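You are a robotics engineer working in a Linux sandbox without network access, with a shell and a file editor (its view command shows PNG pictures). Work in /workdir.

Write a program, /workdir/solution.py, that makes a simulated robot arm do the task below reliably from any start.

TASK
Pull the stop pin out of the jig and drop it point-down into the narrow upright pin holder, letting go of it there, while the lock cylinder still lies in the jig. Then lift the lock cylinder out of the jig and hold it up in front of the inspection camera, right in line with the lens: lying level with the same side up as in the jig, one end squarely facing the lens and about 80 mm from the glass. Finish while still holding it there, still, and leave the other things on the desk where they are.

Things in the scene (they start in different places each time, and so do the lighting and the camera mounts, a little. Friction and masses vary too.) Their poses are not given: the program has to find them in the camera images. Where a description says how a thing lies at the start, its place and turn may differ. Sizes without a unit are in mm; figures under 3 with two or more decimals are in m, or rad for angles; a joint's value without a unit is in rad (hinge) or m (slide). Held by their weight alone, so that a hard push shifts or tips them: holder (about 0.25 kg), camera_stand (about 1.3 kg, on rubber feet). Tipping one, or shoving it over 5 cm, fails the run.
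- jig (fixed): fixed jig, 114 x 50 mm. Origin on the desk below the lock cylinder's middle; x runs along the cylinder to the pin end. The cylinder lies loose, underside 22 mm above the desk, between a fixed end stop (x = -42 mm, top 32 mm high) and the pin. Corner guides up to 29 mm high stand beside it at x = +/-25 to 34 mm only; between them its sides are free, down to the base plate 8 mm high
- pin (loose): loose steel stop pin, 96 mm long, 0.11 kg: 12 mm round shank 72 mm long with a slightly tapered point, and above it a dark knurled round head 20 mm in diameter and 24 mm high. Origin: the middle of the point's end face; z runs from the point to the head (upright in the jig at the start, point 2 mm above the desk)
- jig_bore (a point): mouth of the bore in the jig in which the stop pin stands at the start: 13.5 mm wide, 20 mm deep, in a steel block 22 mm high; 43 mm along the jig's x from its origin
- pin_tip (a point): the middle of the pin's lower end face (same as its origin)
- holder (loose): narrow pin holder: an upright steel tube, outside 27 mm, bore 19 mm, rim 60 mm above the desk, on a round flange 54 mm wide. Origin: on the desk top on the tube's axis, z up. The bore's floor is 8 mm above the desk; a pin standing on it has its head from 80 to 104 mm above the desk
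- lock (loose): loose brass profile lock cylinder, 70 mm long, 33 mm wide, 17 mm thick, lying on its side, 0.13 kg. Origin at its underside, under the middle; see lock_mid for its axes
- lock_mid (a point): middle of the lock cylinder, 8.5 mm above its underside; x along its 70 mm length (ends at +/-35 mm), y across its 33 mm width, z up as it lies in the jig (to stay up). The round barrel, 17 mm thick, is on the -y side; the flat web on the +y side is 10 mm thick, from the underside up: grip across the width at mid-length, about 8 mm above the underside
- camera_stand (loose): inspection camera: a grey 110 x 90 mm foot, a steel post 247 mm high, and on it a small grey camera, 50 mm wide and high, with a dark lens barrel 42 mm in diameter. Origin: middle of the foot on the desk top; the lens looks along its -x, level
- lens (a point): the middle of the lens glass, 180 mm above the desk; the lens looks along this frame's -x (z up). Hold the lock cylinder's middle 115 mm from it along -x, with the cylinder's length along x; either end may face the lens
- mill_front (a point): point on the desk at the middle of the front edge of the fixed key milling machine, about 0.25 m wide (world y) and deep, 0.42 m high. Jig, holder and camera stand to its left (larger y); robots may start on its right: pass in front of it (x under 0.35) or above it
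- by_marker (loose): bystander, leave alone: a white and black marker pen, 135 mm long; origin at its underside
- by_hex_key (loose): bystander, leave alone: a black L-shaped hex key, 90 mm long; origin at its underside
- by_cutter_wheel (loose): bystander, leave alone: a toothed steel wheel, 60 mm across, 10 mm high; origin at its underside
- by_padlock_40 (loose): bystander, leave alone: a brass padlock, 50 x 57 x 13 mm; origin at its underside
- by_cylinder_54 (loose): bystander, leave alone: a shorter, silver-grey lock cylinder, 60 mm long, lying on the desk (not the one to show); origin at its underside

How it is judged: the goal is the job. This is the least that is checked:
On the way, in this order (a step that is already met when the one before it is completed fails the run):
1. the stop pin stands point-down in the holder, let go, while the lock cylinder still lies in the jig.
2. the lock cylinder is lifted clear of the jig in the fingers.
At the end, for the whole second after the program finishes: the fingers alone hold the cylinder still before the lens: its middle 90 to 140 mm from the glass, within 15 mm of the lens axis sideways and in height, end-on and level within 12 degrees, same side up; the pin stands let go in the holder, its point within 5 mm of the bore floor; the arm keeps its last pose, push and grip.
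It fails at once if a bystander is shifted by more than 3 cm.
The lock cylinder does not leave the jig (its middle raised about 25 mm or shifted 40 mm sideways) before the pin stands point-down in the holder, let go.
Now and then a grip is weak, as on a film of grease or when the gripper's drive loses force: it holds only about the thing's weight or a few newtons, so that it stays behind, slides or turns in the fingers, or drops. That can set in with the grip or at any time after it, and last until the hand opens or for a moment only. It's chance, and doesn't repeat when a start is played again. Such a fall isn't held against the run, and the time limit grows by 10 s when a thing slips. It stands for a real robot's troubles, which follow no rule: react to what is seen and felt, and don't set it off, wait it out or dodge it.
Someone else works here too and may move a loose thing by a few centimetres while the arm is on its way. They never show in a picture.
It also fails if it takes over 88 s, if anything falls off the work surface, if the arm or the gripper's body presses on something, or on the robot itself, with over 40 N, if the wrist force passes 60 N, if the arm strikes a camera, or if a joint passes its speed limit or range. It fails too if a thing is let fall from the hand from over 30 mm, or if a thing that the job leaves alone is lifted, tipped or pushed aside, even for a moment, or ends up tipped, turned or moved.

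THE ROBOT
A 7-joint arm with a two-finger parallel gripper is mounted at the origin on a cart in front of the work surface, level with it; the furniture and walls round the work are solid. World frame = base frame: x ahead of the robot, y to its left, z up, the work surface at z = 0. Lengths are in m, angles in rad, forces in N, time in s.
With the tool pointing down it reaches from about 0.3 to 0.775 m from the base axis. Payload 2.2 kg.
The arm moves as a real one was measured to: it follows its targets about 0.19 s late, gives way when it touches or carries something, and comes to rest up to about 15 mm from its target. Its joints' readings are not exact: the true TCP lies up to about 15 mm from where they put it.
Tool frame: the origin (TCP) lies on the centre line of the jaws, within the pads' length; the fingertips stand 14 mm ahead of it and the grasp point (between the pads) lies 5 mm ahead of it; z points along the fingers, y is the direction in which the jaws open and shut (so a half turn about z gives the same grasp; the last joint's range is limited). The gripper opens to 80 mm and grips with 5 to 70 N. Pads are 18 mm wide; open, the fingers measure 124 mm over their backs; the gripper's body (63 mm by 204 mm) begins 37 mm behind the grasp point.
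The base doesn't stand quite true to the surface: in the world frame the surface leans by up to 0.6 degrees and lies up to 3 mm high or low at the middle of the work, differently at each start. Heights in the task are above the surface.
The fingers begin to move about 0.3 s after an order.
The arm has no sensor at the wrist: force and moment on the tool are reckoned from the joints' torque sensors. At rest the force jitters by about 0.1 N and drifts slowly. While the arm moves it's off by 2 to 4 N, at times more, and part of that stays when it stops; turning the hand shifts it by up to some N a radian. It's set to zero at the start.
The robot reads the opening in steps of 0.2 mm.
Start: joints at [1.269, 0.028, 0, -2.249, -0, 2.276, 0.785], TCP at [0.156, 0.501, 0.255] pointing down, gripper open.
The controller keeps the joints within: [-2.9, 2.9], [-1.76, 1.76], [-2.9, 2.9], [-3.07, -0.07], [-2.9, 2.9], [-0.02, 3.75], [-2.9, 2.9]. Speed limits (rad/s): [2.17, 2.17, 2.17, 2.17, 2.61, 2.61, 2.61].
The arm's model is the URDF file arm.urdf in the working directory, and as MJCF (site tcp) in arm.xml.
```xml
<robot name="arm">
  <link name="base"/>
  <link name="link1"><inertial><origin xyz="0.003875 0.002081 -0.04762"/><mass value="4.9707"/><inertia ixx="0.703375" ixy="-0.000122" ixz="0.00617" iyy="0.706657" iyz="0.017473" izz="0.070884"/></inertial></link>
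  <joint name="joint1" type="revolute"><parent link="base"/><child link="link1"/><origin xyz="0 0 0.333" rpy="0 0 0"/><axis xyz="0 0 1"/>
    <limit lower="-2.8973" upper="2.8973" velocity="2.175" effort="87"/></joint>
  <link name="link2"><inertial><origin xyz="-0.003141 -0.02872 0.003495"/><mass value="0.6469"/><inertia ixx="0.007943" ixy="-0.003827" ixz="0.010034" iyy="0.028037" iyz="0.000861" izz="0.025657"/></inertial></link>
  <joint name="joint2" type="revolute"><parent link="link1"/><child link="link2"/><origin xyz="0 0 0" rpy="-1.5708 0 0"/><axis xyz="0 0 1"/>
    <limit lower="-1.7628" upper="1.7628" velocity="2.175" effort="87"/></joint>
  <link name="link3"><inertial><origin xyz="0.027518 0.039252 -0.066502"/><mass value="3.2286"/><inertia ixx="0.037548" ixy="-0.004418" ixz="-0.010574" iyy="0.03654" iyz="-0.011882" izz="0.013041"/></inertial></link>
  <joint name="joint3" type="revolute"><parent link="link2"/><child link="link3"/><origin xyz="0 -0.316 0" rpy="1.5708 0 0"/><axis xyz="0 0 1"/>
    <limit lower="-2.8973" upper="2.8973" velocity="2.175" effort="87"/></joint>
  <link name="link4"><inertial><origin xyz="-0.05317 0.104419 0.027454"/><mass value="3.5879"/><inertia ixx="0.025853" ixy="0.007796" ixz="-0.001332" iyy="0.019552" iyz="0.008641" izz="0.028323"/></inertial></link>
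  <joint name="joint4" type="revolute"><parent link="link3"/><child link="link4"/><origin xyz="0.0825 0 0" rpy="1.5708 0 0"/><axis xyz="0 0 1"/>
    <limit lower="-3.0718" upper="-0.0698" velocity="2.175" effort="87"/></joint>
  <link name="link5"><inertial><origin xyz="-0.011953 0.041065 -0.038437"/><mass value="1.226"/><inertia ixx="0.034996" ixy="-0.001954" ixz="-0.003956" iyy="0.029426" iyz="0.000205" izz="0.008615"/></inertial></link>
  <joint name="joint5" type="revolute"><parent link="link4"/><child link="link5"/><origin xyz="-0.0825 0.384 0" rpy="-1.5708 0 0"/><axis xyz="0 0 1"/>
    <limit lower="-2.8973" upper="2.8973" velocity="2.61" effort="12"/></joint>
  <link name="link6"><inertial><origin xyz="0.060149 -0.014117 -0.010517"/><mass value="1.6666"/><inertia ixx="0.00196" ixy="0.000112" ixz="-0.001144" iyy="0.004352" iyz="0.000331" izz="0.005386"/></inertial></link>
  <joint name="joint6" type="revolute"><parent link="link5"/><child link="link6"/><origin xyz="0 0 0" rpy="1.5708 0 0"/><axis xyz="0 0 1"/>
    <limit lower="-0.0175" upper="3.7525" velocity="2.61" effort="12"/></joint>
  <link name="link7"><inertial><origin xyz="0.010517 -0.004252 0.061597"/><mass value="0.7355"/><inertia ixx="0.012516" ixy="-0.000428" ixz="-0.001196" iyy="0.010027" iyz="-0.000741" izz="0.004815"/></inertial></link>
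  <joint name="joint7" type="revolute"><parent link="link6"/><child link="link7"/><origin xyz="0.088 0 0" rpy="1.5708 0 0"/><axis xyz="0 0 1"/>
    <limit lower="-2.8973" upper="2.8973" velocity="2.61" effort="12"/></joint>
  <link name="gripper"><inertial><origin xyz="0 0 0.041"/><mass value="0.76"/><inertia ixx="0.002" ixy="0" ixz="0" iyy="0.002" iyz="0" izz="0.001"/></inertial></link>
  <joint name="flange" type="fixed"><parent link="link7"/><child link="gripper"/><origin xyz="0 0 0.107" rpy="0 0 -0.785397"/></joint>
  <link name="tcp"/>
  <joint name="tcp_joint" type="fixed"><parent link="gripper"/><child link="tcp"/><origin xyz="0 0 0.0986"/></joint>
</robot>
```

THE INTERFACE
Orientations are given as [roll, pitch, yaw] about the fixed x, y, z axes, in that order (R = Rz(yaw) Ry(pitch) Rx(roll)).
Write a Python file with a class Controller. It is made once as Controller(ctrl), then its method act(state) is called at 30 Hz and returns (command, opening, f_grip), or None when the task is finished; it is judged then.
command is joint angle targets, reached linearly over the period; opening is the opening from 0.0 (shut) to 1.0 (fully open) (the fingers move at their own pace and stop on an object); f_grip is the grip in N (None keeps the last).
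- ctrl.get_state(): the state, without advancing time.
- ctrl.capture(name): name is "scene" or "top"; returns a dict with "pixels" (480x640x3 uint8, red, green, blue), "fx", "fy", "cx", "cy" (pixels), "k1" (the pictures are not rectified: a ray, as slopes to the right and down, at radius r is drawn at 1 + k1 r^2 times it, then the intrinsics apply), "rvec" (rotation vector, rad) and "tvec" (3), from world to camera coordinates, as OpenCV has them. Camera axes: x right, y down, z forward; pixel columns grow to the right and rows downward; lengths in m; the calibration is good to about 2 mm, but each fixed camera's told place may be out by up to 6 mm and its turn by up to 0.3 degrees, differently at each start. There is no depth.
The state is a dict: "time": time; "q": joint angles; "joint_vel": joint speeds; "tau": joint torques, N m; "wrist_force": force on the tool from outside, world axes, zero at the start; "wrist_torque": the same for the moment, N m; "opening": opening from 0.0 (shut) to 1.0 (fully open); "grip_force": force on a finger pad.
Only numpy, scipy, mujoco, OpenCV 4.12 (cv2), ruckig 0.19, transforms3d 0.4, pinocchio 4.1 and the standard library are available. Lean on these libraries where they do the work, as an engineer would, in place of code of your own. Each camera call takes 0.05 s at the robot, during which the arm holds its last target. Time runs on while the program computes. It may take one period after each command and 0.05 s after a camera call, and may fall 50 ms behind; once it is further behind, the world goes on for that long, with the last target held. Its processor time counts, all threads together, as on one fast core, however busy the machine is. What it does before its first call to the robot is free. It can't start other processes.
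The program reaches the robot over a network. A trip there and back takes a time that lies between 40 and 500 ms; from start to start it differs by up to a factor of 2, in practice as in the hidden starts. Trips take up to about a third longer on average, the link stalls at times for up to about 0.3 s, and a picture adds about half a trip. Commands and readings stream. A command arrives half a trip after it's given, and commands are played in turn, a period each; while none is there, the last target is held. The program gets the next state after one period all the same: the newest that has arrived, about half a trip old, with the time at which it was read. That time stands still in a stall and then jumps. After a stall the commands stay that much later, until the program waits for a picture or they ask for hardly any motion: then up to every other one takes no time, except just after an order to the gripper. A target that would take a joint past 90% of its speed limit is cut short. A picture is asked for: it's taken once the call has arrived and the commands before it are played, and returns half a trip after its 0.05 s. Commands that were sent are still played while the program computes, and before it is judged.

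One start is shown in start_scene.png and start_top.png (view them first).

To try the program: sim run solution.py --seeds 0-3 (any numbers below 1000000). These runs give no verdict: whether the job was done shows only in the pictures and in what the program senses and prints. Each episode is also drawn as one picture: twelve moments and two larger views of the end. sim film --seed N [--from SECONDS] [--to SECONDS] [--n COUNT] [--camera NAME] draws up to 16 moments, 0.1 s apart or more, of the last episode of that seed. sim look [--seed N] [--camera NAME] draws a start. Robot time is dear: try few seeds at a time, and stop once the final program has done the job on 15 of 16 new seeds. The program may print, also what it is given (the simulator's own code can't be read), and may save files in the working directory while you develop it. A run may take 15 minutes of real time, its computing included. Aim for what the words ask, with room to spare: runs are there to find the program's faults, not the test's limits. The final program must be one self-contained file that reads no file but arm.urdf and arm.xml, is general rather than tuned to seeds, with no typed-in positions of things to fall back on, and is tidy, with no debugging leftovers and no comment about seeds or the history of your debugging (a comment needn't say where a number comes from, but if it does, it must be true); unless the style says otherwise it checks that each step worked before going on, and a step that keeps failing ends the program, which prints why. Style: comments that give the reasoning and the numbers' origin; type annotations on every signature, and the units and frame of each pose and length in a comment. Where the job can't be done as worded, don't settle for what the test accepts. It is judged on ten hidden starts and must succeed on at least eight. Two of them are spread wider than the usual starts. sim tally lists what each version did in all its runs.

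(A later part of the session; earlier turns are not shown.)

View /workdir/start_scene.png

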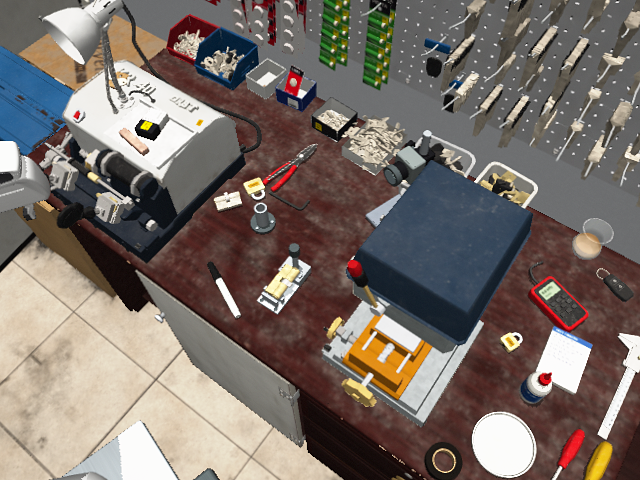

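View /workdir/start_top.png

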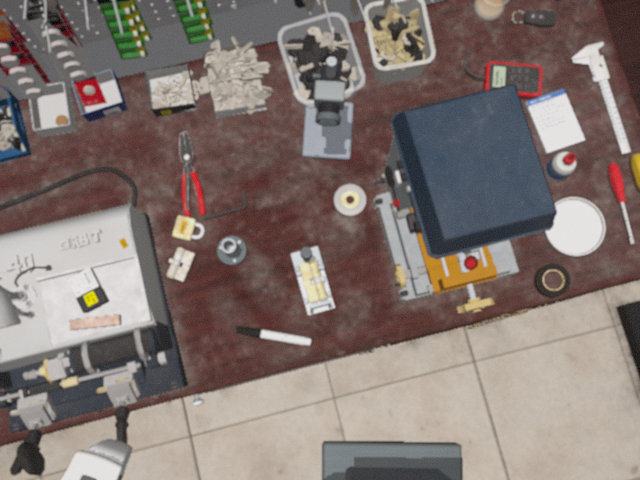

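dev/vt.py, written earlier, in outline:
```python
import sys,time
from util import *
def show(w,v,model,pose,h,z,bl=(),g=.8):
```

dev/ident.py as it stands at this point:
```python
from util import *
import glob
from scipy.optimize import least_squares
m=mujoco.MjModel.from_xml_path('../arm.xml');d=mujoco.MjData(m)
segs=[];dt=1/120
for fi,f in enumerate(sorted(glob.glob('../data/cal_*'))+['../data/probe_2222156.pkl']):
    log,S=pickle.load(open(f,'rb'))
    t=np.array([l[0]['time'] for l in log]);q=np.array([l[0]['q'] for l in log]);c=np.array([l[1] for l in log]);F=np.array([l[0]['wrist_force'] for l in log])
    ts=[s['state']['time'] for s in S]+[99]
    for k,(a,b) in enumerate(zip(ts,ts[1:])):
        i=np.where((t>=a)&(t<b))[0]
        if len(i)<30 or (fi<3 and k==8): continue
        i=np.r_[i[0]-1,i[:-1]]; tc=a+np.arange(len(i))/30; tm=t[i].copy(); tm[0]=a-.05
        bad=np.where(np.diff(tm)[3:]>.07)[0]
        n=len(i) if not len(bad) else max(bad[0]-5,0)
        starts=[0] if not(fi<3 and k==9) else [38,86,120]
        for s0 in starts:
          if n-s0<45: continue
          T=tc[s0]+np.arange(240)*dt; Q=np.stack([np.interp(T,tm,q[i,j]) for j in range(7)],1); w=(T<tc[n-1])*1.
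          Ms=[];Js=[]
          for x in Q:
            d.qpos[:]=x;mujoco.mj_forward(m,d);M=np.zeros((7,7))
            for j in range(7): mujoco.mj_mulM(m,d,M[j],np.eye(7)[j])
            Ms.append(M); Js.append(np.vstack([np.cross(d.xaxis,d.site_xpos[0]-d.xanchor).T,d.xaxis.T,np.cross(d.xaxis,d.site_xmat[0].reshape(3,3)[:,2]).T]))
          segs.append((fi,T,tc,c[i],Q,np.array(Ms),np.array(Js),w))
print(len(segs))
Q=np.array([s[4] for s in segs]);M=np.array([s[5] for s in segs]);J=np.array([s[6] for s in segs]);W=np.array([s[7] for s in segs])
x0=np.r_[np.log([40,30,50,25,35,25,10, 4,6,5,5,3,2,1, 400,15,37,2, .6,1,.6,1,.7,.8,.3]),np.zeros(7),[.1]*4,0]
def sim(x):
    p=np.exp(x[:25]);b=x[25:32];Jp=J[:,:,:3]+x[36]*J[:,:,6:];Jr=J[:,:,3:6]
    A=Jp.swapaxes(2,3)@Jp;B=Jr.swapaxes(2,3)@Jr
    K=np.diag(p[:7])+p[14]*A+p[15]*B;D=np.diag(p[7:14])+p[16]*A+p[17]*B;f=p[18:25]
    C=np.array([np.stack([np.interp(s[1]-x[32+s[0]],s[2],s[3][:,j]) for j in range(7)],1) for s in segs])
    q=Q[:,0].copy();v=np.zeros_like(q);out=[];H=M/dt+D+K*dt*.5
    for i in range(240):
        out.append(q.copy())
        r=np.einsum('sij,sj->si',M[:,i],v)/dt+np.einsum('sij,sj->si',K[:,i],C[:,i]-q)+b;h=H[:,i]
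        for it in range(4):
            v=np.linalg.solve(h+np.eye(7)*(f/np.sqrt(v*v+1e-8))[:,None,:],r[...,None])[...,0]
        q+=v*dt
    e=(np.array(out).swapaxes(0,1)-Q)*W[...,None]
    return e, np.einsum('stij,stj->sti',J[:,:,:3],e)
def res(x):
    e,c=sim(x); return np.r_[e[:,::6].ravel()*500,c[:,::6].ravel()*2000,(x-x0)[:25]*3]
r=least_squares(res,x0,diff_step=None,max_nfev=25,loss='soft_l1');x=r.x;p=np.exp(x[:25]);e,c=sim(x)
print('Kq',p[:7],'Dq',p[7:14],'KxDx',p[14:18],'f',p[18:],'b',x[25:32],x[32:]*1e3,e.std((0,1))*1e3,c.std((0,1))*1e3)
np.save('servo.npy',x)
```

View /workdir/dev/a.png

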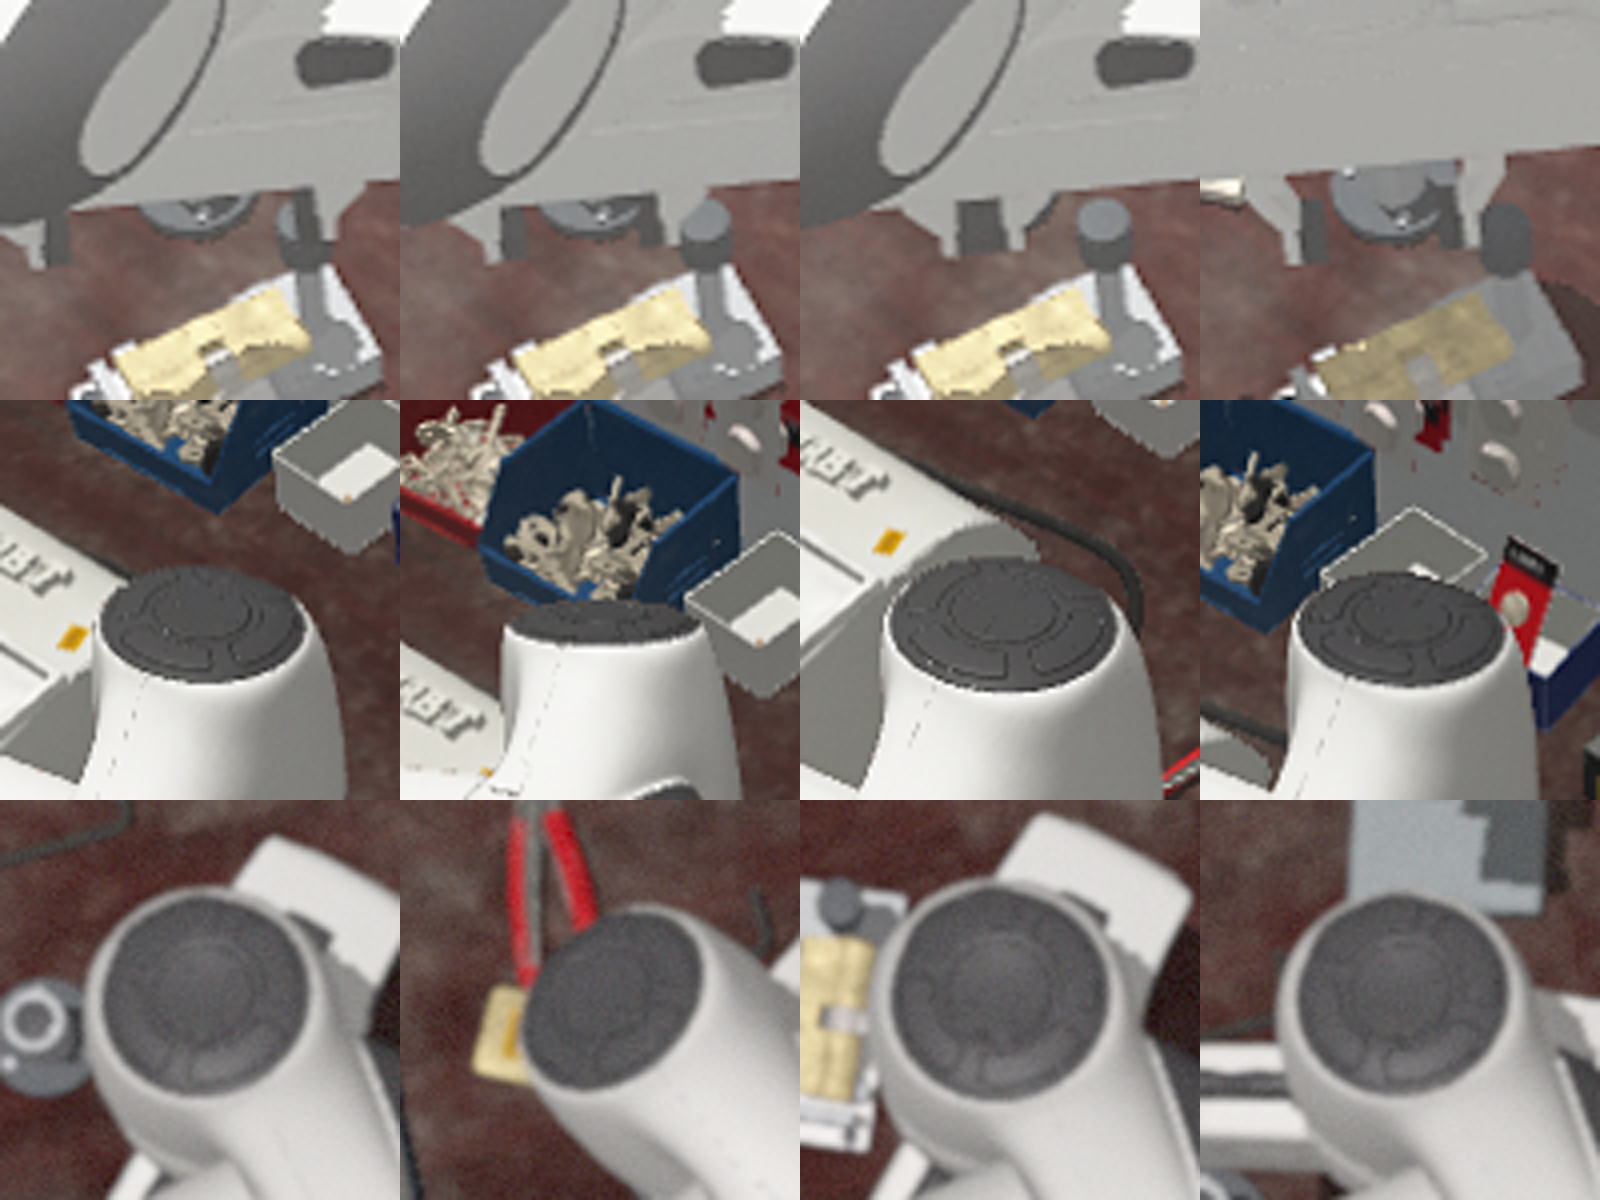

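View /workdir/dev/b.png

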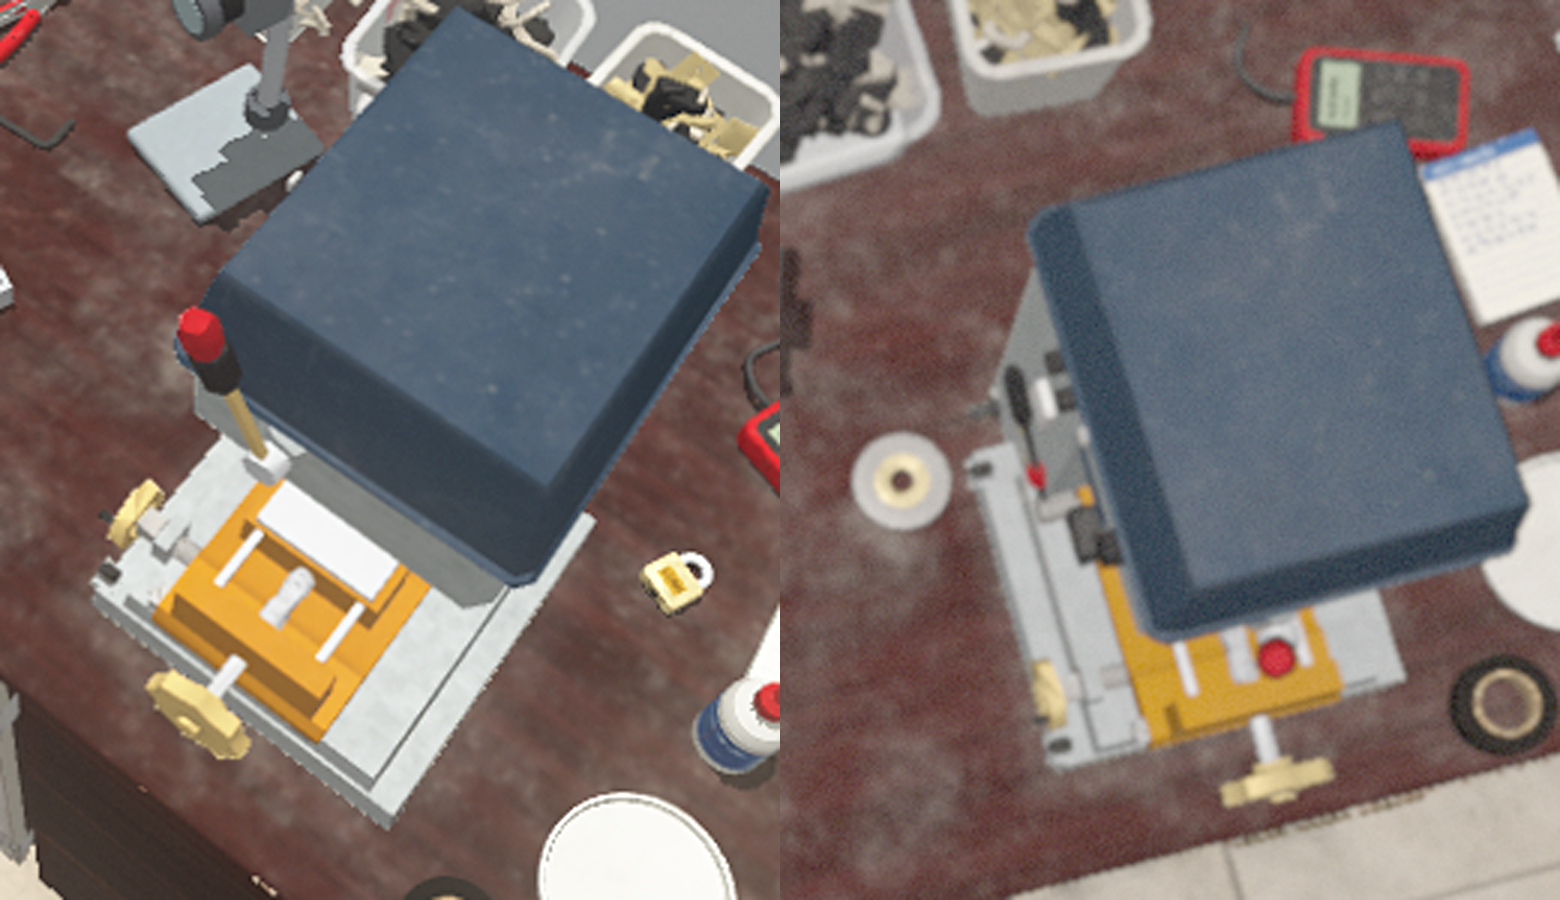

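```bash
cd /workdir/dev; cp ../arm.xml .; OMP_NUM_THREADS=1 python vt.py
```

```text
mill 0.75/0.62 [0.75] (636 -30 16) 0.11+0.02s | jig 0.70/0.46 [0.68 0.57] (499 277 -9) 0.61+0.03s | holder 0.91/0.62 [0.9  0.74] (546 367 0) 0.02+0.02s | stand 0.75/0.27 [0.75 0.58] (749 256 -3) 0.26+0.02s
mill 0.82/0.67 [0.8] (632 -19 16) 0.10+0.02s | jig 0.68/0.46 [0.66 0.67] (491 127 16) 0.60+0.04s | holder 0.88/0.72 [0.89 0.81] (478 313 0) 0.02+0.02s | stand 0.74/0.27 [0.72 0.65] (693 184 -8) 0.26+0.03s
mill 0.79/0.63 [0.79] (637 -28 16) 0.12+0.02s | jig 0.61/0.42 [0.62 0.55] (534 232 -33) 0.61+0.04s | holder 0.77/0.57 [0.75 0.71] (430 395 0) 0.03+0.02s | stand 0.73/0.32 [0.72 0.61] (748 223 -11) 0.27+0.03s
mill 0.81/0.65 [0.79] (630 -31 16) 0.12+0.02s | jig 0.72/0.50 [0.68 0.62] (513 223 21) 0.67+0.04s | holder 0.85/0.66 [0.85 0.77] (515 328 0) 0.02+0.02s | stand 0.70/0.33 [0.67 0.59] (747 178 -7) 0.28+0.03s
mill 0.81/0.66 [0.81] (628 -24 16) 0.12+0.02s | jig 0.71/0.49 [0.7  0.54] (531 279 -23) 0.72+0.04s | holder 0.90/0.61 [0.9  0.84] (433 366 0) 0.03+0.02s | stand 0.75/0.25 [0.76 0.6 ] (745 249 4) 0.31+0.03s
mill 0.82/0.67 [0.82] (630 -28 16) 0.12+0.02s | jig 0.73/0.50 [0.71 0.54] (515 185 -31) 0.66+0.03s | holder 0.84/0.61 [0.84 0.82] (483 368 0) 0.03+0.02s | stand 0.65/0.27 [0.63 0.6 ] (754 242 -16) 0.30+0.03s
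mill 0.74/0.61 [0.71] (637 -28 16) 0.13+0.02s | jig 0.67/0.47 [0.67 0.6 ] (478 261 -8) 0.72+0.04s | holder 0.87/0.60 [0.87 0.81] (440 360 0) 0.03+0.02s | stand 0.74/0.27 [0.76 0.65] (712 250 -2) 0.31+0.03s
mill 0.83/0.67 [0.82] (632 -29 16) 0.13+0.02s | jig 0.64/0.44 [0.66 0.56] (477 177 -11) 0.72+0.03s | holder 0.85/0.63 [0.85 0.8 ] (462 324 0) 0.03+0.02s | stand 0.64/0.26 [0.62 0.6 ] (747 180 17) 0.31+0.03s
mill 0.82/0.67 [0.81] (633 -28 16) 0.13+0.02s | jig 0.72/0.49 [0.69 0.56] (493 287 10) 0.70+0.04s | holder 0.87/0.66 [0.87 0.79] (406 373 0) 0.03+0.02s | stand 0.77/0.31 [0.75 0.61] (741 206 5) 0.31+0.03s
mill 0.81/0.66 [0.79] (642 -23 16) 0.13+0.02s | jig 0.61/0.47 [0.62 0.56] (531 187 -3) 0.70+0.03s | holder 0.86/0.61 [0.87 0.78] (422 357 0) 0.03+0.02s | stand 0.69/0.27 [0.71 0.66] (684 253 8) 0.29+0.03s
mill 0.79/0.66 [0.78] (634 -26 16) 0.12+0.02s | jig 0.67/0.48 [0.7  0.61] (566 267 2) 0.69+0.03s | holder 0.87/0.65 [0.87 0.77] (469 356 0) 0.03+0.02s | stand 0.68/0.27 [0.7  0.63] (751 233 13) 0.30+0.03s
mill 0.79/0.63 [0.77] (625 -24 16) 0.13+0.02s | jig 0.65/0.41 [0.65 0.56] (441 159 -21) 0.72+0.03s | holder 0.86/0.57 [0.85 0.76] (481 316 0) 0.03+0.02s | stand 0.66/0.27 [0.68 0.68] (778 136 2) 0.30+0.03s
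```

View /workdir/dev/a.png

View /workdir/dev/b.png

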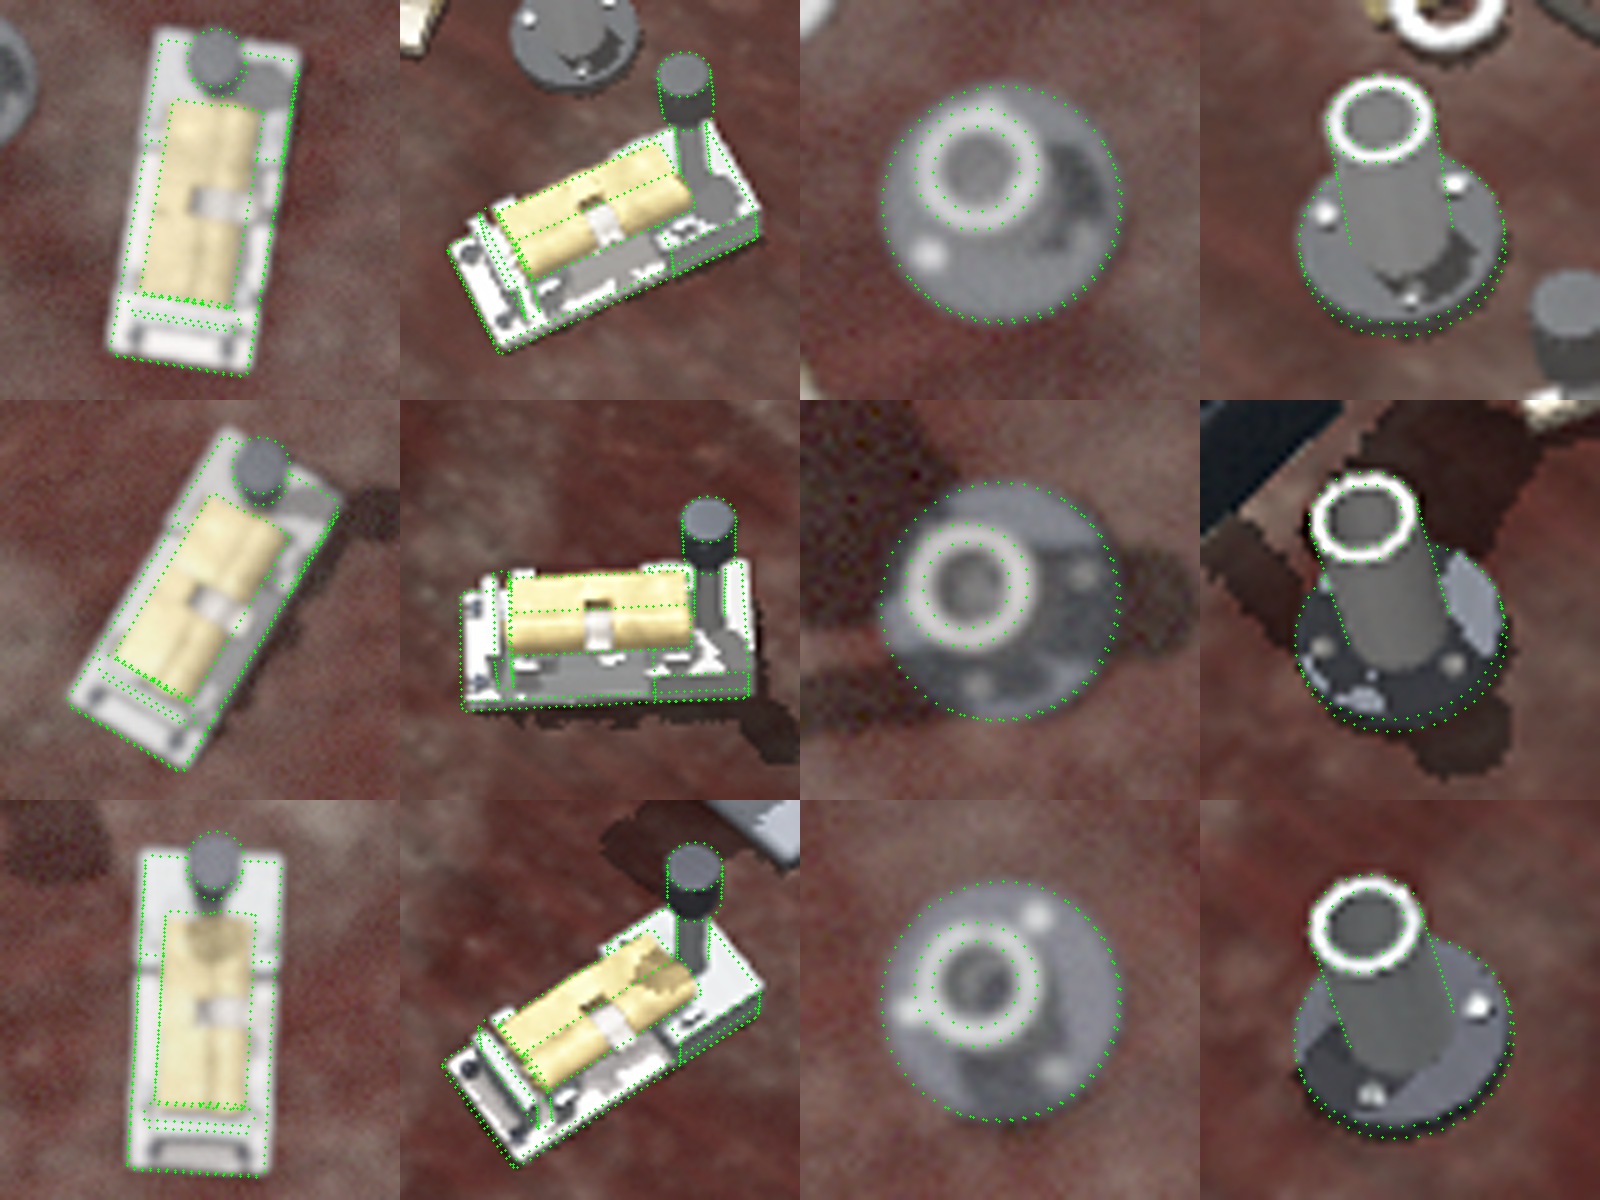

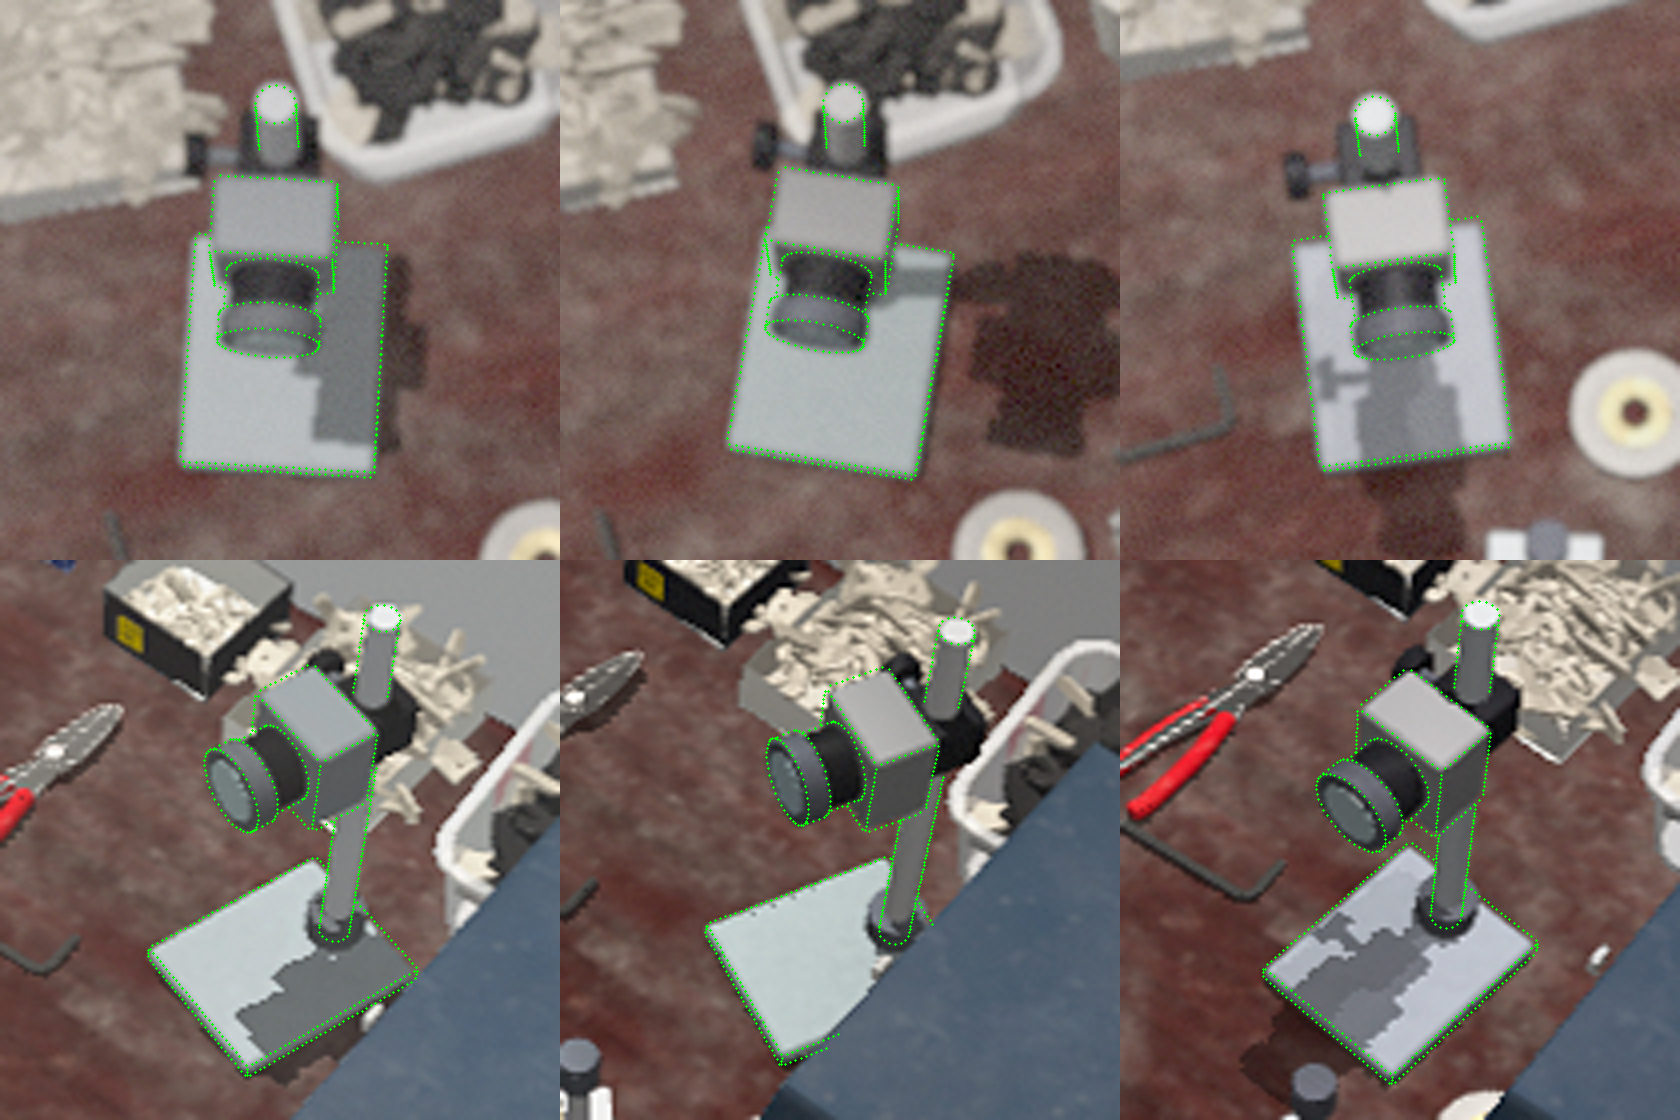

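```bash
cd /workdir/dev; cat > shp.py <<'E'
from vt import *
import copy
WS=[start(load(i),False) for i in range(12)]
def tune(name,mk,p):
    def f(p):
        m=mk(*p);s=0
        for w0,V in WS:
            w=copy.copy(w0); w.nominal=dict(w.nominal); w.x=w.x.copy(); w.covariance=w.covariance.copy()
            for v in V:
                w.put(name,w.pose(name),(.002,.002,0,0,0,.01)); bl=w.solids(name)
                w.observe(v,m,lambda x:w.pose(name,x),bl,.1)
                _,px,n=w.edges(v,placed(m,w.pose(name)),bl); s+=v.agreement(px[None],n)[0]
        return s/24
    p=np.array(p,float);b=f(p);print(name,b)
    for st in (1,1,1,.5):
        for i in range(len(p)):
            for sg in(1,-1):
                q=p.copy();q[i]+=sg*st;s=f(q)
                if s>b: b,p=s,q;break
        print(name,b,p,flush=True)
if sys.argv[1]=='0': tune('jig',lambda a,b,c,d,e,g,l:[box((a,b),(-25,25),(0,8)),box((c,b),(-25,25),(0,22)),box((d,e),(-g,g),(8,32))]+placed(MODELS['lock'],frame((l*MM,0,0))@LOCKJ)+placed(MODELS['pin'],PINJ),[-56,58,21,-42,-36,20,0])
if sys.argv[1]=='1': tune('stand',lambda a,b,c,d,e,f,g,h:[box((-55,55),(-45,45),(a,b)),rod((c,0,12),(c,0,247),16),box((d,e),(-25,25),(155,205)),rod((f,0,180),(g,0,180),42),rod((g-1,0,180),(d,0,180),h)]+MODELS['stand'][5:],[2,12,34,-14,18,-44,-33,37])
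if sys.argv[1]=='2': tune('holder',lambda a:[rod((0,0,0),(0,0,a),54),rod((0,0,1),(0,0,60),27),MODELS['holder'][2]],[6])
E
for i in 0 1 2; do OMP_NUM_THREADS=1 python shp.py $i & done
cat > capfit.py <<'E'
from vt import *
import glob
from scipy.optimize import least_squares
FILES=sorted(glob.glob('../data/cal_*'))+['../data/probe_2222156.pkl']
D=[]
for f in FILES:
    log,S=pickle.load(open(f,'rb')); w,V=start(S[0],False)
    D.append((w,[View(n,s[n],s['state']) for s in S[1:] for n in('top','scene')],w.x.copy(),w.covariance.copy(),S))
a=np.linspace(0,2*np.pi,60,False)
def cap(p):
    return (p[:3]+np.outer(np.cos(a)*p[4],[np.cos(p[3]),-np.sin(p[3]),0])+np.outer(np.sin(a)*p[5],[0,np.sin(p[6]),np.cos(p[6])]))*MM
p=np.array([88,68.6,0,.2,32,32,0.])
def draw(w,v,x,p): return v.project(apply(inv(w.camera(v.camera,x))@w.link(v.q,'link6',x),cap(p)))
Ls=[]
for w,V,x0,P0,S in D:
    print(np.round([w.see_cap(v) for v in V],2))
    e,U=np.linalg.eigh(P0[:25,:25]);k=e>1e-12;Ls.append(np.vstack([U[:,k]*np.sqrt(e[k]),np.zeros((len(x0)-25,k.sum()))]))
z=np.r_[p,np.concatenate([np.linalg.lstsq(L[:25],(d[0].x-d[2])[:25])[0] for L,d in zip(Ls,D)])];n=Ls[0].shape[1]
for it in range(3):
    obs=[]
    for k,(w,V,x0,P0,S) in enumerate(D):
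        x=x0+Ls[k]@z[7+k*n:7+k*n+n]
        for v in V:
            px=draw(w,v,x,z[:7]);t=np.roll(px,-1,0)-np.roll(px,1,0);nn=t[:,::-1]*(1,-1)/norm(t,axis=1)[:,None]
            fd,ok=v.snap(px,nn); obs.append((k,v,fd,nn,ok))
    def res(z):
        return np.r_[np.concatenate([((draw(D[k][0],v,D[k][2]+Ls[k]@z[7+k*n:7+k*n+n],z[:7])-fd)*nn).sum(1)*ok for k,v,fd,nn,ok in obs]),z[7:]*.7]
    def rr(z):
        r=res(z);m=len(obs)*60;r[:m]=r[:m]/(1+(r[:m]/.6)**2)**.35;return r
    z=least_squares(rr,z,max_nfev=6).x;r=res(z)[:len(obs)*60].reshape(-1,60)
    print(z[:7].round(3).tolist(),np.median(abs(r)))
print(np.median(abs(r),1))
L=[]
for k,(w,V,x0,P0,S) in enumerate(D):
    w.x=x0+Ls[k]@z[7+k*n:7+k*n+n];print(w.x[:25]*1e3,(z[7+k*n:7+k*n+n]**2).sum(),'tip z',w.hand(V[-1].q)[2,3]*1e3-9,(w.hand(V[-1].q)-K.hand(V[-1].q))[:3,3]*1e3)
    L+=[show(w,v,hand_model(v.width),w.hand(v.q),50,4,w.arm_solids(v)[:2],.6) for v in (V[1],V[3],V[5],V[9])]
save('a',grid(L,4)); pickle.dump([d[0].x for d in D],open('capx.pkl','wb'))
E
OMP_NUM_THREADS=1 python capfit.py; wait
```

```text
holder 0.82678014
holder 0.8281095 [7.]
holder 0.8281095 [7.]
holder 0.8281095 [7.]
holder 0.8281095 [7.]
[0.94 0.82 0.89 0.88 0.89 0.84 0.84 0.79 0.86 0.84 0.74 0.81 0.85 0.74 0.88 0.77 0.89 0.78]
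[0.94 0.83 0.9  0.9  0.91 0.73 0.83 0.71 0.9  0.82 0.74 0.88 0.83 0.71 0.87 0.75 0.9  0.77]
[0.95 0.81 0.91 0.9  0.9  0.78 0.85 0.7  0.86 0.85 0.75 0.81 0.86 0.68 0.9  0.73 0.9  0.77]
[0.97 0.74 0.92 0.84 0.91 0.82 0.92 0.82 0.93 0.82 0.94 0.81 0.9  0.74 0.93 0.75 0.89 0.8  0.85 0.   0.92 0.83 0.87 0.78]
[87.639, 72.257, 1.885, 0.195, 33.602, 33.347, -0.016] 0.08104404079634425
[88.182, 72.044, 2.212, 0.211, 34.449, 33.437, -0.035] 0.14442239791372075
[88.347, 71.939, 2.267, 0.214, 34.628, 33.435, -0.038] 0.14927559917598798
[0.23 0.13 0.13 0.11 0.13 0.16 0.19 0.18 0.14 0.21 0.25 0.13 0.16 0.16 0.11 0.16 0.14 0.17 0.15 0.12 0.13 0.11 0.12 0.17 0.16 0.16 0.15 0.23 0.25 0.11 0.15 0.15 0.16 0.14 0.19 0.14 0.15 0.18 0.14
 0.11 0.14 0.24 0.2  0.17 0.13 0.23 0.3  0.11 0.17 0.13 0.17 0.16 0.16 0.15 0.22 0.13 0.11 0.14 0.12 0.13 0.13 0.14 0.14 0.14 0.15 0.14 0.31 0.3  0.15 0.13 0.15 0.16 0.33 0.03 0.13 0.14 0.15 0.14]
[ 0.59  7.35  6.44 -0.66  1.44  0.45  0.    0.    0.   -1.86 -0.41 -1.25 -0.    0.11 -0.05  0.97 -2.63 -1.19  0.88 -0.14  0.46 -0.43  0.77 -2.33  1.64] 10.241824640916315 tip z 2.812716215154026 [-3.8   2.93 -5.67]
[ 0.25  6.37  3.02 -1.67  0.11  1.7  -0.    0.   -0.   -0.74  0.22 -2.1  -0.   -0.37  0.76 -2.05 -0.76 -3.33  2.91 -1.14  0.75 -0.6   1.75 -0.62 -0.2 ] 5.02293632795412 tip z 1.4825726440847635 [-3.11  0.92 -4.36]
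[ 0.34  7.46  4.71 -4.29  2.16  1.38  0.   -0.   -0.   -1.44  3.78 -2.02  0.    2.39 -1.12  3.6  -0.24  1.37  2.33  1.29 -3.74 -4.97  1.71  0.02 -4.14] 17.19485181724265 tip z 2.7605859428013826 [-5.19  1.17 -6.52]
[-1.94  6.96  3.08 -3.17  1.62 -1.85 -0.   -0.   -0.   -0.31 -1.45 -0.35  0.    0.21 -1.95  4.1  -3.52  4.14 -2.15  2.63  4.22  0.68  1.43 -0.88 -0.07] 10.763355492397638 tip z 163.97243773045494 [-2.97 -0.67 -5.22]
jig 0.6470715
jig 0.6689014 [-55.  59.  20. -42. -36.  19.  -1.]
stand 0.675183
stand 0.6854953 [  3.  11.  34. -14.  17. -43. -33.  37.]
jig 0.6792957 [-55.  60.  19. -42. -36.  19.  -1.]
stand 0.6906974 [  4.  10.  35. -14.  17. -43. -33.  37.]
jig 0.6836893 [-55.  61.  19. -42. -36.  19.  -1.]
stand 0.69700176 [  5.   9.  35. -14.  18. -43. -33.  37.]
jig 0.6836893 [-55.  61.  19. -42. -36.  19.  -1.]
stand 0.69868046 [  5.5   9.   34.5 -13.5  18.  -43.  -33.   37. ]
```

View /workdir/dev/a.png

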